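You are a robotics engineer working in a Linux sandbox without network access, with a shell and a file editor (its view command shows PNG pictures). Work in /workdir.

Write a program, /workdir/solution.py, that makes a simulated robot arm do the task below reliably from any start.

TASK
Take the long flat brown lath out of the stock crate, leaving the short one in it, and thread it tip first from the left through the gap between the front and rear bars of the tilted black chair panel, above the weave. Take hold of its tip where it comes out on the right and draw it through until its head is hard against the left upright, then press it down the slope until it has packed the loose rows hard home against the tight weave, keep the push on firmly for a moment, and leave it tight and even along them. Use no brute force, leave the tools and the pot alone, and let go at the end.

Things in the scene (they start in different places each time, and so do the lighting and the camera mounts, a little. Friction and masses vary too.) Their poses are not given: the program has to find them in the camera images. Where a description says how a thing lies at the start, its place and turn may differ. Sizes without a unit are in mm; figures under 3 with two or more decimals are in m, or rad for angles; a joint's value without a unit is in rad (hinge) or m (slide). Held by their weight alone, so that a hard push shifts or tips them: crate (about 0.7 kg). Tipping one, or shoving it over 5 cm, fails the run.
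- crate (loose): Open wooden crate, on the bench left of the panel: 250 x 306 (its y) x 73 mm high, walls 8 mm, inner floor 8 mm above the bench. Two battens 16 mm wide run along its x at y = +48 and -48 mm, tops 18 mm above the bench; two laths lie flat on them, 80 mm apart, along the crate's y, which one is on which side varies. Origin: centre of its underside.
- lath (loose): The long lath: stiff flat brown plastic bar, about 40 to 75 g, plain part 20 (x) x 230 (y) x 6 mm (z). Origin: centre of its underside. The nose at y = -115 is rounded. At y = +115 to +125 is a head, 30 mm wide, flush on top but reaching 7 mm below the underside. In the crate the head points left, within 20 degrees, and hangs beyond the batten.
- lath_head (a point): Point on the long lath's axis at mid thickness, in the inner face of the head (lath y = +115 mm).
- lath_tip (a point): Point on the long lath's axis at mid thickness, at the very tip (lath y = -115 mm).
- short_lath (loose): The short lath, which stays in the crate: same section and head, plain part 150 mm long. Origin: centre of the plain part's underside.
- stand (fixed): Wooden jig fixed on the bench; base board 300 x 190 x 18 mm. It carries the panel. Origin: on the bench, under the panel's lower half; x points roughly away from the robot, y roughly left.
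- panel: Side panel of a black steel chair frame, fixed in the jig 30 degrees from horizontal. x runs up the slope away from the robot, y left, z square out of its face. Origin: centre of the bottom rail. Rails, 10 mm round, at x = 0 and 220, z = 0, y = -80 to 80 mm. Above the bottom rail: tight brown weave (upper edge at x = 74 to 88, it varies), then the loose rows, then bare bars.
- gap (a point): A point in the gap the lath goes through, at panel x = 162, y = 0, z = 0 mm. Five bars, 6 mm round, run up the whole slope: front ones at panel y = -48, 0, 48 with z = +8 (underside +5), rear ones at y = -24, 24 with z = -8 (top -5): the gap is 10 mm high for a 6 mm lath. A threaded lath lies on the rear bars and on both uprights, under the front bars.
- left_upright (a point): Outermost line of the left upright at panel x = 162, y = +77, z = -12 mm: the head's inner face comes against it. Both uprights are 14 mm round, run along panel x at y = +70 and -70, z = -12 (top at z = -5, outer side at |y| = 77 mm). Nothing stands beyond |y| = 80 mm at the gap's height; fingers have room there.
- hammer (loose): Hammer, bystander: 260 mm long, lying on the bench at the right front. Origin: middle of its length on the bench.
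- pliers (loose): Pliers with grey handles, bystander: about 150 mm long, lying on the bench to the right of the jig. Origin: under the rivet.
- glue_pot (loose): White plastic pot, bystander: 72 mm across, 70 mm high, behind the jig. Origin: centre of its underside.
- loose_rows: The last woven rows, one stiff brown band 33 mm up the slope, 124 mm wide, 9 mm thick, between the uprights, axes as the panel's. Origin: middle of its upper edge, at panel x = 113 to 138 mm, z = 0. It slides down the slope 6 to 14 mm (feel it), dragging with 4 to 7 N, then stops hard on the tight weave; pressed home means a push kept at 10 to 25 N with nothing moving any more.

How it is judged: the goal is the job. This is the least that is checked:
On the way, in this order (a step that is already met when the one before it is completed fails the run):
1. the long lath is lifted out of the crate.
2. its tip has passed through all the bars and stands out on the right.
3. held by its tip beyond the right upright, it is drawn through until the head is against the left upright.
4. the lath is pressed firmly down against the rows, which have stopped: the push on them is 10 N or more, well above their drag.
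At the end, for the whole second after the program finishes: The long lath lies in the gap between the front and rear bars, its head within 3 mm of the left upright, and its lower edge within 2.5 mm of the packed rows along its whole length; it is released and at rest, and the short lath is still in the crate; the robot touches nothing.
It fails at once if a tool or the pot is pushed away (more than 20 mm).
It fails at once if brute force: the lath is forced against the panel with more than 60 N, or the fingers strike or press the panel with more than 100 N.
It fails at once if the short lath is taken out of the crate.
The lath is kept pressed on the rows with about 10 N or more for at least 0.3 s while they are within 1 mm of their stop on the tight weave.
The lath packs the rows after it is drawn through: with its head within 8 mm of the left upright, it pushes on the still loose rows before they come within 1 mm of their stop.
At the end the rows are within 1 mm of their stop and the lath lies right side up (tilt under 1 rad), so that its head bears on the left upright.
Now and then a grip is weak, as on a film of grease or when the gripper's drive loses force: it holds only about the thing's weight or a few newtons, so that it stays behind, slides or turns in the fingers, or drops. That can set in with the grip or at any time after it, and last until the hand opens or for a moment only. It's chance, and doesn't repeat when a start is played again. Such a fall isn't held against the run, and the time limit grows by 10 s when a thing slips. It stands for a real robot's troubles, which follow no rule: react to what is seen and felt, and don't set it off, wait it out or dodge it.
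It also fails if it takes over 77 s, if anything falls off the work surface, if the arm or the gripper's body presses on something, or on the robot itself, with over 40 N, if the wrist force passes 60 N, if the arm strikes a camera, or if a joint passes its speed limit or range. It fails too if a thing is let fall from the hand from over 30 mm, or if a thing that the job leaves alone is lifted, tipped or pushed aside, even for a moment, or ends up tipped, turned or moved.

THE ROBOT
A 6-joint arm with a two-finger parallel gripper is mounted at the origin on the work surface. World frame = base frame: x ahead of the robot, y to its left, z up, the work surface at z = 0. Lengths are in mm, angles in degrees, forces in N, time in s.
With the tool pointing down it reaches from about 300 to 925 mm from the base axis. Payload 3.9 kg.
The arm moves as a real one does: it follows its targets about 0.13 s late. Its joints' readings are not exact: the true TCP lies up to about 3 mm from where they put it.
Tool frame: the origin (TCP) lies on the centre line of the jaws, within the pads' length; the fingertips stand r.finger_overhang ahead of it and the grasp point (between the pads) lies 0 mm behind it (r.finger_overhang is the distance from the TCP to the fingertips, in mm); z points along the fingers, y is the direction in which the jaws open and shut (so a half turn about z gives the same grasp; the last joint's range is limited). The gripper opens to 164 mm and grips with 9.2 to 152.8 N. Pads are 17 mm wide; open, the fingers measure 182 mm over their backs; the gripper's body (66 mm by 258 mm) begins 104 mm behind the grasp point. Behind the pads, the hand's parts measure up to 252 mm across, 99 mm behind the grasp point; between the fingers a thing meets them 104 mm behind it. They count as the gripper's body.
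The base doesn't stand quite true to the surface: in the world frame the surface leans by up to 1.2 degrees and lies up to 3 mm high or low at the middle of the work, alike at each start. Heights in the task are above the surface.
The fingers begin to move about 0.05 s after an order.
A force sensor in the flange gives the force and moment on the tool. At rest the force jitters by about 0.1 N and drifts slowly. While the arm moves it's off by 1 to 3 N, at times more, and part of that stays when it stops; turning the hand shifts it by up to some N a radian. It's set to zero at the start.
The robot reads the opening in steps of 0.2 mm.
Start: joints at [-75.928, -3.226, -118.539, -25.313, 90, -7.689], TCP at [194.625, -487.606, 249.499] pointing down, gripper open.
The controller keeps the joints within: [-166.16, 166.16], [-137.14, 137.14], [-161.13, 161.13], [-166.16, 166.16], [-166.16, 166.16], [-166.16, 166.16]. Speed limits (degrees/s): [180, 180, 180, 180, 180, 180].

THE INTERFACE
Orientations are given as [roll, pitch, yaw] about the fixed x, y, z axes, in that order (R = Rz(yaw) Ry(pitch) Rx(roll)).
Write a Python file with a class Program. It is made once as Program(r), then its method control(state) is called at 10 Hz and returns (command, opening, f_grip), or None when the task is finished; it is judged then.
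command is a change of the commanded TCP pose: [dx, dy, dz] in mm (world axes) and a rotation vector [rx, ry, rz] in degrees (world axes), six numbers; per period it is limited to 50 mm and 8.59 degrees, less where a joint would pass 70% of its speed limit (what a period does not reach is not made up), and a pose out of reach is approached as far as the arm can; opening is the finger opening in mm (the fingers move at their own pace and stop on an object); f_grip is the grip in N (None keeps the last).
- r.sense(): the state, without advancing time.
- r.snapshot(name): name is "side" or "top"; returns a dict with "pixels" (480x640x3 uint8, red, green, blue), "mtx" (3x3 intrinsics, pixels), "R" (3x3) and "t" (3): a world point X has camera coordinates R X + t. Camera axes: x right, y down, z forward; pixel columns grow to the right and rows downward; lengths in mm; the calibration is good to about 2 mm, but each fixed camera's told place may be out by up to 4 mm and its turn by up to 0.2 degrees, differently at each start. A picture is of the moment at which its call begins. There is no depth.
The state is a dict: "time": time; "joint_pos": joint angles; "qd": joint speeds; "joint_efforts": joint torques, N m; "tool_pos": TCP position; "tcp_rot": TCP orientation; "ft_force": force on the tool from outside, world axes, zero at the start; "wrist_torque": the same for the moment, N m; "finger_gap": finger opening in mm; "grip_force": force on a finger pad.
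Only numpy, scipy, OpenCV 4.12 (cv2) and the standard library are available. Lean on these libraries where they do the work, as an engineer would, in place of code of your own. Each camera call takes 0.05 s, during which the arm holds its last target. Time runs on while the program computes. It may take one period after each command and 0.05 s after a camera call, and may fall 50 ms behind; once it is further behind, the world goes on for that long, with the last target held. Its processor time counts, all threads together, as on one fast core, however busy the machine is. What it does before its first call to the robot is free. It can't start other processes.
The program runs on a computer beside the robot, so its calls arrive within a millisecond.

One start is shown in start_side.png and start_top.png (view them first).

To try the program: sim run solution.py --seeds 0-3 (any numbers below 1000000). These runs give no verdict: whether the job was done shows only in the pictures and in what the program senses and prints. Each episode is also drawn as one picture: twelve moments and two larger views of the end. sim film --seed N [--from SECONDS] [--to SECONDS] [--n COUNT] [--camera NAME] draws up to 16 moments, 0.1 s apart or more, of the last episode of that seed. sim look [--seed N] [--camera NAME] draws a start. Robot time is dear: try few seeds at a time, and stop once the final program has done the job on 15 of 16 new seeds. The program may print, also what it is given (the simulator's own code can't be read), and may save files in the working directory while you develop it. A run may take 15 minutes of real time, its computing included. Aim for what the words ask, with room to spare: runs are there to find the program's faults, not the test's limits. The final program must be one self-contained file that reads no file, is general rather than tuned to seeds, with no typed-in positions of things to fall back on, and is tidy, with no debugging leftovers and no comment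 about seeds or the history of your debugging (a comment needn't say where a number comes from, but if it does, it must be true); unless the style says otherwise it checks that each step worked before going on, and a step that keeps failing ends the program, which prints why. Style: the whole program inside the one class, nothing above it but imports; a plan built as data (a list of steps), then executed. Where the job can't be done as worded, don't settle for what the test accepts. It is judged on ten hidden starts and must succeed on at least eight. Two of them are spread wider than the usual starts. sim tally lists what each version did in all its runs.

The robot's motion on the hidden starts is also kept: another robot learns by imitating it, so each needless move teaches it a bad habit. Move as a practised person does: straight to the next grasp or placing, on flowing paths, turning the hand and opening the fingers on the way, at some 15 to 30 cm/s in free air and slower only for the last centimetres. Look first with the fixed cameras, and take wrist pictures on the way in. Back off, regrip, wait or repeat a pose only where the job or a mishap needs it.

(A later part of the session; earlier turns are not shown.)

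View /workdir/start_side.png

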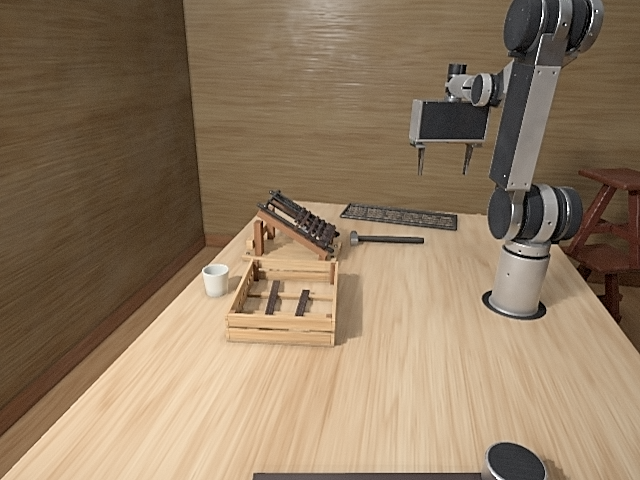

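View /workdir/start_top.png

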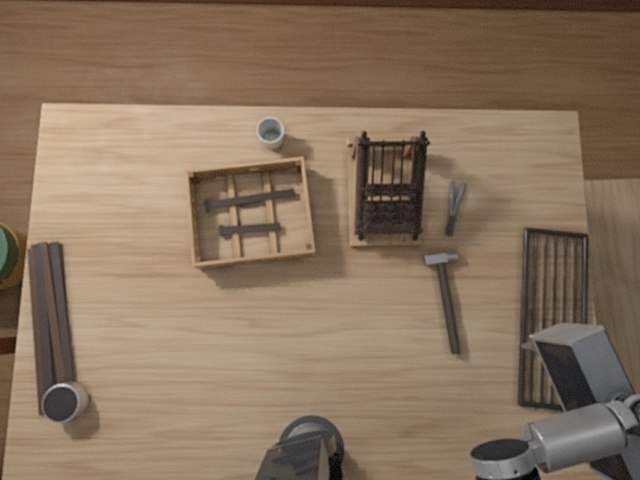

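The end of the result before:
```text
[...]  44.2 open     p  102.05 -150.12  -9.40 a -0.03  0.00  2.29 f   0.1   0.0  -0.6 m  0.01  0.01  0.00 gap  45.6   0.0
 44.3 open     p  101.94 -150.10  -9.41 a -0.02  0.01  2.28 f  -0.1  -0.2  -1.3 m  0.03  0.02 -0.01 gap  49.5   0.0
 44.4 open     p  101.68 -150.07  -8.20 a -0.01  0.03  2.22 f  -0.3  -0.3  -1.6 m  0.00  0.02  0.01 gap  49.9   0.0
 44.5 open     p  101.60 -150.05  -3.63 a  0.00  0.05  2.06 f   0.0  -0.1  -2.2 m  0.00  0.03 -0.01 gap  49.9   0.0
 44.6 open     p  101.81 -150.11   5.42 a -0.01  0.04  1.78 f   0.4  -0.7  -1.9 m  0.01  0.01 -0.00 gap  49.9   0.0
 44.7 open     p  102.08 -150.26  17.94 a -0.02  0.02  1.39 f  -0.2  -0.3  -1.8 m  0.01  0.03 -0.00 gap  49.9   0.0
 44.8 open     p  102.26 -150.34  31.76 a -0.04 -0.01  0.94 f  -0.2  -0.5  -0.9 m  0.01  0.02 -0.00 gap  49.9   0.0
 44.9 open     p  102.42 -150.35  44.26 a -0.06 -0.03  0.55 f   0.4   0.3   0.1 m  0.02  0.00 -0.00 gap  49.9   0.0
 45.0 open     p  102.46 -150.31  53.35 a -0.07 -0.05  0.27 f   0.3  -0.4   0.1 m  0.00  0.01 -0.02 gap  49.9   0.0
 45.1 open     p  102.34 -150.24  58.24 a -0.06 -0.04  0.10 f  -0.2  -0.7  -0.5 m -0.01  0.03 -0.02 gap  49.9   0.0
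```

```bash
cd /workdir; sim film --seed 0 --from 5.0 --to 6.5 --n 12 --camera side; sim run dev.py --seeds 0; awk 'NR>46 && ($2!=t || NR%3==0 || $2=="touch"){print} {t=$2}' $(ls d/log_* | tail -1)
```

```text
picture: /workdir/pics/part_0_0.png
seed 0: ran (44.2 s)
  peaks (forces smoothed over 0.04 s; joint_speed as a share of its limit): {'wrist_N': 21.97, 'joint_speed': 0.31}
  printed:
    panel 0.7451962232589722 [ 540.58159196 -182.72036284  -11.34206957] -55.84245300292969
    lath 0.8530212640762329 [576.45869519 228.19778452   2.25728635]
    d/log_1799217667261.txt
    err [-0.10899255  0.287935    0.73462262] [  23.32243987   34.4835276  -111.91639148  -55.43549849   90.01077866
      111.03815489]
    touch -5.167308269782126
seed 0 drawn, picture: /workdir/pics/film_28_0.png
1 run
  4.7 close    p    0.22  503.53 -56.99 a  3.54 29.85 13.32 f   0.0   0.0   0.0 m  0.00  0.00  0.00 gap  56.0   0.0
  4.8 close    p    0.17  503.53 -57.28 a  3.54 29.84 13.31 f   0.2  -0.0  -0.3 m  0.00 -0.01  0.01 gap  52.7   0.0
  5.1 close    p    0.11  503.41 -57.50 a  3.54 29.85 13.30 f   0.2  -0.2   0.3 m  0.03  0.05 -0.02 gap  18.7 100.0
  5.3 carry    p    0.18  503.29 -57.55 a  3.54 29.85 13.28 f   0.4   0.1   0.5 m  0.03  0.04 -0.02 gap  18.7 100.0
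  5.4 carry    p    0.27  503.27 -57.57 a  3.54 29.84 13.28 f   0.2   0.1   0.6 m  0.04  0.03 -0.03 gap  18.7 100.0
  5.7 carry    p    7.55  502.39 -42.57 a  3.46 30.00 13.29 f  -0.7  -0.2  -2.2 m  0.05 -0.02 -0.02 gap  18.7 100.0
  6.0 carry    p   32.92  501.79   0.69 a  3.57 29.75 13.20 f   0.6   1.3  -1.1 m  0.11  0.03 -0.05 gap  18.7 100.0
  6.3 carry    p   63.50  476.82  26.80 a  3.12 25.78 11.48 f  -0.3   0.2   0.2 m  0.12  0.20 -0.06 gap  18.7 100.0
  6.6 carry    p   96.46  422.68  27.31 a  2.10 17.46  7.74 f   0.8  -0.9  -0.6 m -0.01  0.52  0.00 gap  18.7 100.0
  6.9 carry    p  130.63  365.95  26.72 a  1.09  8.57  3.79 f   2.2  -1.0   1.7 m -0.01  0.84  0.01 gap  18.7 100.0
  7.2 carry    p  157.36  314.29  24.03 a  0.21  1.48  0.62 f   2.3  -0.6   0.5 m -0.01  1.12 -0.01 gap  18.7 100.0
  7.5 carry    p  162.70  282.11  16.41 a -0.06 -0.03 -0.03 f   2.8  -0.9   0.5 m -0.02  1.19 -0.02 gap  18.7 100.0
  7.8 carry    p  162.23  271.33  12.33 a -0.04 -0.00 -0.01 f   2.7  -0.3   0.0 m -0.00  1.21 -0.02 gap  18.7 100.0
  8.1 touch    p  162.15  271.01  12.15 a -0.02 -0.00  0.01 f   0.1   0.1   0.0 m  0.00  0.00  0.00 gap  18.7 100.0
  8.2 touch    p  162.09  270.97  12.02 a -0.02  0.00  0.00 f   0.0  -0.3   0.0 m  0.01 -0.02 -0.00 gap  18.7 100.0
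  8.3 touch    p  161.88  270.88  11.52 a -0.03  0.02  0.01 f  -0.0  -0.5   0.0 m -0.01 -0.01  0.01 gap  18.7 100.0
  8.4 touch    p  161.56  270.84  10.85 a -0.04  0.05  0.01 f  -0.2  -0.9   0.4 m -0.01 -0.01 -0.01 gap  18.7 100.0
  8.5 touch    p  161.26  270.74  10.17 a -0.05  0.08  0.01 f  -0.1  -0.5   0.1 m -0.01  0.01 -0.01 gap  18.7 100.0
  8.6 touch    p  161.43  270.75   9.62 a -0.04  0.06  0.01 f  -0.2  -0.8   0.2 m -0.01 -0.01 -0.01 gap  18.7 100.0
  8.7 touch    p  161.71  270.85   9.09 a -0.03  0.04  0.00 f  -0.3  -0.8   0.2 m -0.02 -0.01 -0.01 gap  18.7 100.0
  8.8 touch    p  161.87  270.84   8.53 a -0.03  0.03  0.00 f  -0.2  -0.8   0.1 m -0.01  0.01 -0.01 gap  18.7 100.0
  8.9 touch    p  162.00  270.86   7.97 a -0.03  0.01 -0.00 f  -0.6  -0.8   0.2 m -0.02  0.00  0.01 gap  18.7 100.0
  9.0 touch    p  162.04  270.88   7.38 a -0.03  0.01 -0.00 f  -0.5  -1.1   0.5 m -0.03  0.00 -0.01 gap  18.7 100.0
  9.1 touch    p  162.06  270.88   6.79 a -0.03  0.01 -0.00 f  -0.7  -1.0   0.4 m -0.02  0.01 -0.00 gap  18.7 100.0
  9.2 touch    p  162.13  270.88   6.22 a -0.03  0.00 -0.00 f  -0.4  -1.2   0.3 m -0.03 -0.01  0.00 gap  18.7 100.0
  9.3 touch    p  162.09  270.89   5.58 a -0.03  0.01 -0.00 f  -0.3  -1.1   0.5 m -0.03 -0.00 -0.01 gap  18.7 100.0
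  9.4 touch    p  162.14  270.89   5.02 a -0.03  0.00 -0.00 f  -0.2  -1.0   0.3 m -0.02  0.00 -0.01 gap  18.7 100.0
  9.5 touch    p  162.12  270.87   4.40 a -0.03  0.00 -0.00 f  -0.6  -1.0   0.1 m -0.02  0.00 -0.00 gap  18.7 100.0
  9.6 touch    p  162.19  270.90   3.84 a -0.03 -0.00 -0.00 f  -0.2  -1.2   0.4 m -0.03  0.01 -0.00 gap  18.7 100.0
  9.7 touch    p  162.10  270.88   3.18 a -0.03  0.01 -0.00 f  -0.3  -1.4   0.4 m -0.04 -0.01 -0.01 gap  18.7 100.0
  9.8 touch    p  162.11  270.89   2.61 a -0.03  0.00 -0.00 f  -0.3  -1.1   0.2 m -0.02 -0.00 -0.01 gap  18.7 100.0
  9.9 touch    p  162.07  270.89   1.98 a -0.03  0.01  0.00 f  -0.4  -1.1   0.6 m -0.04 -0.01 -0.00 gap  18.7 100.0
 10.0 touch    p  162.13  270.89   1.42 a -0.03  0.00 -0.00 f  -0.2  -1.3   0.7 m -0.05 -0.01 -0.01 gap  18.7 100.0
 10.1 touch    p  162.13  270.89   0.81 a -0.03  0.00 -0.00 f  -0.2  -0.9   1.1 m -0.03  0.01 -0.01 gap  18.7 100.0
 10.2 touch    p  162.10  270.91   0.21 a -0.03  0.00 -0.00 f  -0.3  -0.8   0.9 m -0.04  0.01 -0.02 gap  18.7 100.0
 10.3 touch    p  162.17  270.90  -0.37 a -0.03 -0.00 -0.00 f  -0.0  -0.9   1.1 m -0.07  0.01 -0.01 gap  18.7 100.0
 10.4 touch    p  162.17  270.95  -0.95 a -0.02 -0.00  0.00 f  -0.4  -0.4   1.3 m -0.07  0.01 -0.01 gap  18.7 100.0
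 10.5 touch    p  162.17  270.93  -1.55 a -0.02 -0.00  0.00 f  -0.2  -0.1   1.5 m -0.06  0.02 -0.01 gap  18.7 100.0
 10.6 touch    p  162.16  270.93  -2.17 a -0.02 -0.00 -0.00 f   0.1  -0.1   1.7 m -0.06  0.02 -0.02 gap  18.7 100.0
 10.7 touch    p  162.12  270.89  -2.79 a -0.03  0.00 -0.00 f   0.1  -0.0   1.6 m -0.08  0.00 -0.01 gap  18.7 100.0
 10.8 touch    p  162.17  270.91  -3.35 a -0.03 -0.00  0.00 f  -0.5  -0.1   1.9 m -0.08 -0.01 -0.01 gap  18.7 100.0
 10.9 touch    p  162.17  270.91  -3.96 a -0.03 -0.00 -0.00 f  -0.1   0.2   2.2 m -0.09  0.02 -0.01 gap  18.7 100.0
 11.0 touch    p  162.15  270.91  -4.57 a -0.03 -0.00  0.00 f  -0.4   0.3   1.5 m -0.10  0.02 -0.02 gap  18.7 100.0
 11.1 touch    p  162.18  270.89  -5.17 a -0.03 -0.00 -0.00 f  -0.5  -0.3   1.9 m -0.13  0.03 -0.02 gap  18.7 100.0
 11.2 touch    p  162.17  270.89  -5.67 a -0.03 -0.00 -0.00 f  -0.7   0.1   1.9 m -0.14  0.02 -0.01 gap  18.7 100.0
 11.3 touch    p  162.15  270.88  -5.87 a -0.03 -0.00 -0.00 f  -0.8  -0.1   2.2 m -0.14  0.03 -0.01 gap  18.7 100.0
 11.4 rise     p  162.14  270.90  -5.89 a -0.03 -0.00  0.00 f  -0.8  -0.2   2.5 m -0.15  0.03 -0.02 gap  18.7 100.0
 11.7 rise     p  162.83  270.67  -3.20 a -0.02 -0.05 -0.01 f  -0.8  -0.3   1.1 m -0.08  0.07 -0.06 gap  18.7 100.0
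 11.8 thread   p  162.65  270.56  -2.99 a -0.03 -0.03 -0.01 f   0.0   0.1   1.0 m -0.06 -0.00  0.00 gap  18.7 100.0
 12.0 thread   p  161.78  267.79  -3.03 a -0.03  0.06  0.01 f  -0.3   0.1   0.7 m -0.06  0.01  0.01 gap  18.7 100.0
 12.3 thread   p  162.06  255.86  -2.83 a -0.03  0.01 -0.00 f  -1.0   0.6   1.3 m -0.04  0.01 -0.01 gap  18.7 100.0
 12.6 thread   p  162.12  243.74  -2.81 a -0.03  0.01 -0.00 f   0.2   0.8   1.4 m -0.02  0.01  0.02 gap  18.7 100.0
 12.9 thread   p  162.13  231.76  -2.79 a -0.03  0.00 -0.00 f  -0.4   0.5   1.7 m -0.03 -0.00  0.00 gap  18.7 100.0
 13.2 thread   p  162.18  219.76  -2.78 a -0.02 -0.00 -0.00 f  -0.2   0.6   2.3 m -0.00 -0.00 -0.00 gap  18.7 100.0
 13.5 thread   p  162.12  207.80  -2.79 a -0.02  0.00  0.00 f  -0.6   1.1   2.5 m  0.03  0.01  0.00 gap  18.7 100.0
 13.8 thread   p  162.16  195.75  -2.76 a -0.02 -0.00 -0.01 f  -0.2   0.8   3.2 m  0.09 -0.02  0.02 gap  18.7 100.0
 14.1 thread   p  162.19  183.82  -2.76 a -0.02 -0.00 -0.00 f  -0.3   1.6   4.2 m  0.15 -0.00 -0.00 gap  18.7 100.0
 14.4 thread   p  162.22  171.80  -2.75 a -0.02 -0.01  0.00 f   0.1   1.3   3.7 m  0.22 -0.02 -0.01 gap  18.7 100.0
 14.7 thread   p  162.22  160.49  -2.68 a  0.10 -0.01  0.01 f  -0.7   7.4   6.9 m  1.66  0.11 -0.03 gap  18.7 100.0
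 15.0 thread   p  162.74  154.15  -2.11 a  0.40 -0.11  0.07 f  -1.1  10.5  10.9 m  2.58  0.14 -0.04 gap  18.7 100.0
 15.1 lay      p  162.70  153.94  -2.11 a  0.41 -0.11  0.07 f  -0.7  10.8  11.1 m  2.55  0.13 -0.04 gap  18.7 100.0
 15.3 lay      p  162.81  153.76  -2.07 a  0.40 -0.13  0.07 f  -1.6   9.0  10.4 m  2.17  0.36 -0.06 gap  18.7 100.0
 15.6 lay      p  162.86  153.74  -2.53 a  0.40 -0.20  0.07 f  -3.0   8.9  19.3 m  2.25  0.73 -0.08 gap  18.7 100.0
 15.7 open     p  162.89  153.75  -2.59 a  0.40 -0.21  0.06 f  -3.2   9.4  19.8 m  2.28  0.77 -0.08 gap  18.7 100.0
 15.9 open     p  161.84  150.71  -3.86 a -0.03 -0.02 -0.01 f  -0.3  -0.6   0.7 m -0.05 -0.01  0.03 gap  34.9   0.1
 16.2 open     p  161.90  150.51  -4.41 a -0.03  0.02 -0.02 f  -0.3  -0.5   0.5 m -0.03 -0.07  0.02 gap  59.9   0.0
 16.5 open     p  162.12  150.45  -4.41 a -0.05  0.01 -0.02 f  -0.4  -0.3   0.6 m -0.03 -0.05  0.02 gap  59.9   0.0
 16.8 open     p  162.01  150.42  -4.54 a -0.05  0.03 -0.02 f  -0.1  -0.4   0.4 m -0.04 -0.07  0.02 gap  59.9   0.0
 17.1 open     p  162.46  150.12  10.25 a -0.06  0.02 -0.05 f   0.4  -0.6  -0.9 m -0.06 -0.06  0.01 gap  59.9   0.0
 17.4 open     p  163.12  130.68  40.50 a -0.06 -0.08 -0.02 f  -0.8   0.8   1.3 m  0.12 -0.06  0.02 gap  59.9   0.0
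 17.7 open     p  162.96   64.59  45.58 a -0.11 -0.02 -0.03 f  -0.2  -0.4   0.9 m -0.03 -0.14  0.01 gap  59.9   0.0
 18.0 open     p  161.43   -9.99  45.15 a -0.09  0.13 -0.06 f  -0.8   0.2   0.6 m -0.05 -0.08  0.02 gap  59.9   0.0
 18.3 open     p  161.97  -77.36  43.07 a -0.16  0.03 -0.06 f   0.9  -2.1   1.0 m -0.21 -0.09  0.02 gap  59.9   0.0
 18.6 open     p  161.77  -98.64  21.03 a -0.04  0.05 -0.04 f  -0.9  -1.3   1.1 m -0.13 -0.06  0.02 gap  59.9   0.0
 18.9 open     p  161.70  -99.31  -0.90 a  0.00  0.04 -0.03 f   0.3  -1.0  -0.3 m -0.06 -0.08  0.01 gap  59.9   0.0
 19.2 close2   p  162.17  -99.13  -4.24 a -0.03 -0.00  0.00 f  -0.1  -0.0   0.1 m  0.01  0.00  0.00 gap  59.9   0.0
 19.5 close2   p  162.17  -99.11  -4.32 a -0.03 -0.00  0.00 f  -0.4   0.1   0.2 m -0.01  0.00  0.00 gap  29.1   0.0
 19.8 close2   p  162.14  -99.07  -4.38 a -0.02  0.00  0.00 f  -0.2   0.6   0.2 m  0.01 -0.00 -0.00 gap   0.4   0.0
 20.0 draw     p  162.10  -99.09  -4.41 a -0.02  0.01  0.00 f  -0.1   0.3   0.2 m  0.01  0.00 -0.00 gap   0.4   0.0
 20.1 draw     p  162.19  -99.14  -4.39 a -0.03 -0.00  0.00 f  -0.3   0.1   0.3 m  0.01  0.02  0.01 gap   0.4   0.0
 20.4 draw     p  162.31 -102.21  -4.35 a -0.05 -0.01  0.02 f  -0.4   0.0   0.1 m -0.01  0.00 -0.00 gap   0.4   0.0
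 20.7 draw     p  162.16 -106.04  -4.36 a -0.04  0.00 -0.00 f  -0.2   0.7  -0.6 m  0.02  0.01  0.01 gap   0.4   0.0
 21.0 draw     p  162.14 -109.68  -4.39 a -0.03  0.00 -0.01 f  -0.6   0.4   0.2 m  0.01  0.02 -0.00 gap   0.4   0.0
 21.3 draw     p  162.12 -113.29  -4.40 a -0.03  0.00 -0.01 f  -0.7   1.1   0.1 m  0.01  0.02  0.01 gap   0.4   0.0
 21.6 draw     p  162.10 -116.85  -4.40 a -0.03  0.00 -0.00 f  -0.0   0.6  -0.4 m  0.02  0.01  0.00 gap   0.4   0.0
 21.9 draw     p  162.11 -120.44  -4.41 a -0.03  0.01 -0.00 f  -0.3   0.6   0.1 m  0.02  0.00  0.00 gap   0.4   0.0
 22.2 draw     p  162.12 -124.06  -4.40 a -0.03  0.01 -0.00 f  -0.5   0.6  -0.3 m  0.02  0.02  0.01 gap   0.4   0.0
 22.5 draw     p  162.11 -127.64  -4.40 a -0.03  0.01 -0.00 f  -0.2   0.7  -0.2 m  0.02  0.01  0.00 gap   0.4   0.0
 22.8 draw     p  162.14 -131.20  -4.41 a -0.02  0.00  0.00 f  -0.3   1.0  -0.4 m  0.03  0.01  0.00 gap   0.4   0.0
 23.1 draw     p  162.10 -134.86  -4.41 a -0.03  0.01 -0.01 f  -0.3   0.4   0.1 m -0.01  0.00  0.00 gap   0.4   0.0
 23.4 draw     p  162.16 -138.46  -4.36 a -0.03  0.00 -0.00 f  -0.3   0.6  -0.0 m  0.02  0.01  0.01 gap   0.4   0.0
 23.7 draw     p  162.12 -142.04  -4.40 a -0.03  0.00 -0.00 f  -0.4   0.1   0.5 m -0.00  0.02 -0.00 gap   0.4   0.0
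 24.0 draw     p  162.11 -145.68  -4.40 a -0.03  0.00 -0.01 f  -0.8   0.3  -0.3 m  0.02  0.03 -0.00 gap   0.4   0.0
 24.3 draw     p  162.13 -149.26  -4.41 a -0.03  0.00 -0.01 f  -0.0   0.2  -0.4 m  0.01  0.01  0.00 gap   0.4   0.0
 24.6 tight    p  162.11 -150.66  -4.41 a -0.03  0.00 -0.00 f  -0.2   0.5   0.1 m -0.00  0.02  0.01 gap   0.4   0.0
 24.9 tight    p  162.56 -150.73  -3.63 a -0.05 -0.03  0.00 f  -0.3   0.2  -0.0 m -0.00 -0.00  0.01 gap   0.4   0.0
 25.1 press    p  162.29 -150.46  -3.42 a -0.03 -0.02  0.01 f  -0.6  -0.0  -0.2 m  0.01  0.03  0.01 gap   0.4   0.0
 25.2 press    p  162.08 -150.38  -3.43 a -0.03 -0.00 -0.00 f  -0.4   0.2  -0.2 m -0.00  0.02  0.00 gap   0.4   0.0
 25.5 press    p  160.79 -149.79  -3.41 a -0.02  0.02 -0.01 f  -0.3   0.4  -0.0 m -0.00  0.01  0.00 gap   0.4   0.0
 25.8 press    p  159.55 -150.03  -2.99 a -0.04 -0.03  0.01 f  -0.3  -0.0   0.3 m -0.01 -0.00  0.01 gap   0.4   0.0
 26.1 press    p  157.80 -150.13  -3.28 a -0.04 -0.00  0.00 f   0.4   0.0   0.6 m -0.00 -0.02  0.01 gap   0.4   0.0
 26.4 press    p  156.25 -150.13  -3.38 a -0.03  0.00 -0.00 f  -0.2  -0.2   0.0 m -0.01  0.01  0.01 gap   0.4   0.0
 26.7 press    p  154.75 -150.07  -3.40 a -0.03  0.00  0.00 f  -0.3   0.0  -0.2 m -0.01  0.03 -0.01 gap   0.4   0.0
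 27.0 press    p  153.20 -150.12  -3.39 a -0.03  0.01 -0.00 f  -0.3   0.1   0.2 m -0.01  0.01  0.00 gap   0.4   0.0
 27.3 press    p  151.76 -150.10  -3.37 a -0.03  0.00  0.00 f   0.2   0.1  -0.8 m  0.01 -0.00  0.01 gap   0.4   0.0
 27.6 press    p  150.24 -150.12  -3.40 a -0.03  0.00  0.00 f   0.1   0.2   0.0 m  0.01  0.01  0.01 gap   0.4   0.0
 27.9 press    p  148.74 -150.10  -3.39 a -0.03  0.00 -0.01 f  -0.2   0.0   0.1 m  0.00  0.02  0.01 gap   0.4   0.0
 28.2 press    p  147.21 -150.09  -3.41 a -0.03  0.01 -0.00 f  -0.4   0.1  -0.3 m  0.00  0.01  0.01 gap   0.4   0.0
 28.5 press    p  145.74 -150.08  -3.41 a -0.03  0.00 -0.00 f   0.1  -0.2  -0.2 m -0.01  0.00  0.01 gap   0.4   0.0
 28.8 press    p  144.25 -150.13  -3.39 a -0.03  0.00  0.00 f   0.3   0.5  -0.3 m  0.01  0.00  0.01 gap   0.4   0.0
 29.1 press    p  142.69 -150.10  -3.42 a -0.03  0.01 -0.00 f   0.1  -0.0   0.1 m -0.01  0.01  0.01 gap   0.4   0.0
 29.4 press    p  141.26 -150.15  -3.38 a -0.03  0.00 -0.00 f   0.0  -0.1  -0.2 m  0.00  0.01  0.01 gap   0.4   0.0
 29.7 press    p  139.75 -150.10  -3.39 a -0.03  0.00 -0.00 f  -0.0   0.1  -0.9 m  0.00  0.01 -0.00 gap   0.4   0.0
 30.0 press    p  138.25 -150.10  -3.40 a -0.03  0.00 -0.00 f  -0.2   0.4  -0.3 m  0.01  0.01  0.00 gap   0.4   0.0
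 30.3 press    p  136.72 -150.09  -3.41 a -0.03  0.00 -0.00 f   0.3   0.2  -0.2 m  0.01 -0.01  0.00 gap   0.4   0.0
 30.6 press    p  135.24 -150.08  -3.40 a -0.02  0.00 -0.00 f   0.7  -0.0  -0.1 m  0.01 -0.02  0.01 gap   0.4   0.0
 30.9 press    p  133.73 -150.13  -3.39 a -0.03  0.00 -0.01 f   0.4   0.1   0.3 m  0.01 -0.02  0.00 gap   0.4   0.0
 31.2 press    p  132.25 -150.08  -3.41 a -0.02  0.00  0.00 f   0.4   0.2  -0.0 m -0.01 -0.01 -0.00 gap   0.4   0.0
 31.5 press    p  130.73 -150.13  -3.39 a -0.03  0.00 -0.00 f   0.2   0.2  -0.1 m  0.00 -0.00  0.01 gap   0.4   0.0
 31.8 press    p  129.22 -150.10  -3.41 a -0.03  0.00 -0.00 f   0.3  -0.2   0.2 m -0.00 -0.01  0.00 gap   0.4   0.0
 32.1 press    p  127.72 -150.12  -3.38 a -0.03  0.00 -0.00 f   0.2   0.2  -0.3 m  0.01 -0.00 -0.00 gap   0.4   0.0
 32.4 press    p  126.23 -150.11  -3.37 a -0.03  0.00 -0.00 f  -0.0   0.6   0.0 m  0.01 -0.01  0.01 gap   0.4   0.0
 32.7 press    p  124.71 -150.11  -3.40 a -0.03  0.00 -0.00 f   0.3  -0.0   0.0 m -0.00 -0.00  0.01 gap   0.4   0.0
 33.0 press    p  123.22 -150.12  -3.39 a -0.03  0.00 -0.00 f   0.1  -0.0   0.8 m -0.01  0.00  0.01 gap   0.4   0.0
 33.3 press    p  121.72 -150.14  -3.37 a -0.03  0.00 -0.01 f   0.2   0.3  -0.0 m  0.00 -0.00 -0.00 gap   0.4   0.0
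 33.6 press    p  120.24 -150.11  -3.38 a -0.03  0.00 -0.01 f   0.3   0.0  -0.4 m  0.01  0.01 -0.00 gap   0.4   0.0
 33.9 press    p  118.74 -150.11  -3.38 a -0.03  0.00 -0.00 f   0.4  -0.1   0.1 m  0.00 -0.01 -0.01 gap   0.4   0.0
 34.2 press    p  117.27 -150.15  -3.37 a -0.03 -0.00 -0.01 f   0.1   0.2  -0.2 m  0.00  0.01  0.00 gap   0.4   0.0
 34.5 press    p  115.73 -150.09  -3.40 a -0.03  0.01 -0.00 f   0.5  -0.0   0.2 m -0.01 -0.01  0.01 gap   0.4   0.0
 34.8 press    p  114.16 -150.11  -3.43 a -0.03  0.01 -0.00 f   0.1   0.3   0.1 m -0.01 -0.02  0.01 gap   0.4   0.0
 35.1 press    p  112.76 -150.13  -3.39 a -0.03  0.00 -0.00 f   0.5   0.3  -0.2 m  0.01 -0.00  0.01 gap   0.4   0.0
 35.4 press    p  111.22 -150.10  -3.40 a -0.03  0.00 -0.00 f  -0.0  -0.2  -0.3 m -0.01 -0.00  0.00 gap   0.4   0.0
 35.7 press    p  109.74 -150.13  -3.39 a -0.03  0.00 -0.00 f  -0.1  -0.2   0.1 m -0.01 -0.00  0.00 gap   0.4   0.0
 36.0 press    p  108.23 -150.14  -3.39 a -0.03  0.00 -0.00 f   0.2  -0.2   0.7 m -0.01 -0.01  0.01 gap   0.4   0.0
 36.3 press    p  106.72 -150.13  -3.38 a -0.03  0.00 -0.01 f   0.1   0.4  -0.1 m -0.01 -0.00 -0.00 gap   0.4   0.0
 36.6 press    p  105.24 -150.15  -3.36 a -0.03  0.00 -0.00 f   0.1   0.4   0.1 m  0.01 -0.00  0.01 gap   0.4   0.0
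 36.9 press    p  104.65 -150.10  -3.39 a -0.03  0.00 -0.00 f  -0.1   0.1   0.2 m -0.01  0.01  0.01 gap   0.4   0.0
 37.1 yaw      p  104.60 -150.08  -3.41 a -0.03  0.01 -0.00 f   0.3   0.1   0.1 m -0.01  0.00  0.00 gap   0.4   0.0
 37.2 yaw      p  104.63 -150.09  -3.40 a -0.03  0.00  0.01 f  -0.0  -0.2  -0.0 m -0.01 -0.00 -0.01 gap   0.4   0.0
 37.5 yaw      p  104.47 -150.12  -3.38 a -0.03  0.00  0.16 f   0.4  -0.3  -0.1 m -0.01 -0.00 -0.01 gap   0.4   0.0
 37.8 yaw      p  104.25 -150.14  -3.38 a -0.03  0.00  0.33 f  -0.0  -0.1   0.1 m -0.02 -0.00  0.00 gap   0.4   0.0
 38.1 yaw      p  104.05 -150.11  -3.38 a -0.03  0.00  0.50 f   0.3  -0.1   0.5 m -0.01 -0.00 -0.00 gap   0.4   0.0
 38.4 yaw      p  103.84 -150.15  -3.39 a -0.03  0.00  0.67 f   0.3  -0.3   0.1 m -0.01 -0.02 -0.01 gap   0.4   0.0
 38.7 yaw      p  103.65 -150.10  -3.40 a -0.03  0.01  0.84 f   0.2   0.1  -0.3 m -0.00 -0.01 -0.00 gap   0.4   0.0
 39.0 yaw      p  103.44 -150.12  -3.40 a -0.03  0.01  1.02 f  -0.1   0.1  -0.1 m  0.01 -0.00 -0.00 gap   0.4   0.0
 39.3 yaw      p  103.24 -150.12  -3.40 a -0.03  0.01  1.19 f  -0.2   0.6  -0.0 m  0.01 -0.00  0.01 gap   0.4   0.0
 39.6 yaw      p  103.07 -150.15  -3.37 a -0.03  0.00  1.36 f  -0.1   0.8  -0.0 m  0.00  0.00  0.01 gap   0.4   0.0
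 39.9 yaw      p  102.88 -150.12  -3.38 a -0.03  0.00  1.53 f   0.1   0.8  -0.2 m  0.01 -0.00  0.00 gap   0.4   0.0
 40.2 yaw      p  102.70 -150.11  -3.38 a -0.03  0.00  1.71 f  -0.1   0.8  -0.1 m  0.02  0.01  0.00 gap   0.4   0.0
 40.5 yaw      p  102.50 -150.15  -3.40 a -0.03  0.00  1.87 f  -0.2   0.6   0.1 m  0.01  0.01  0.00 gap   0.4   0.0
 40.8 yaw      p  102.29 -150.10  -3.40 a -0.03  0.00  2.05 f  -0.2   0.7   0.1 m  0.03  0.01 -0.01 gap   0.4   0.0
 41.1 yaw      p  102.10 -150.12  -3.38 a -0.03  0.00  2.22 f  -0.4   0.6   0.4 m  0.03  0.01  0.02 gap   0.4   0.0
 41.4 yaw      p  102.02 -150.14  -3.40 a -0.03  0.00  2.29 f  -0.1   0.5   0.1 m  0.01  0.00  0.01 gap   0.4   0.0
 41.6 open     p  102.03 -150.12  -3.38 a -0.03  0.00  2.29 f  -0.1   0.9  -0.1 m  0.01  0.01  0.01 gap   0.4   0.0
 41.7 open     p  102.01 -150.08  -3.40 a -0.03  0.00  2.29 f  -0.1   0.9   0.1 m  0.03  0.02  0.01 gap   3.7   0.0
 42.0 open     p  102.08 -150.13  -3.37 a -0.03 -0.00  2.29 f  -0.1   0.9   0.3 m  0.01  0.00  0.01 gap  45.6   0.0
 42.3 open     p  101.65 -150.04   2.42 a  0.00  0.04  2.06 f  -0.3  -0.2  -1.8 m -0.01  0.04  0.00 gap  49.9   0.0
 42.6 open     p  102.22 -150.31  37.75 a -0.03 -0.00  0.95 f  -0.3  -0.2  -0.5 m -0.00  0.02  0.02 gap  49.9   0.0
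 42.9 open     p  102.32 -150.23  64.25 a -0.06 -0.04  0.10 f  -0.5   0.6  -0.1 m  0.00  0.02  0.00 gap  49.9   0.0
```

View /workdir/pics/part_0_0.png

View /workdir/pics/film_28_0.png

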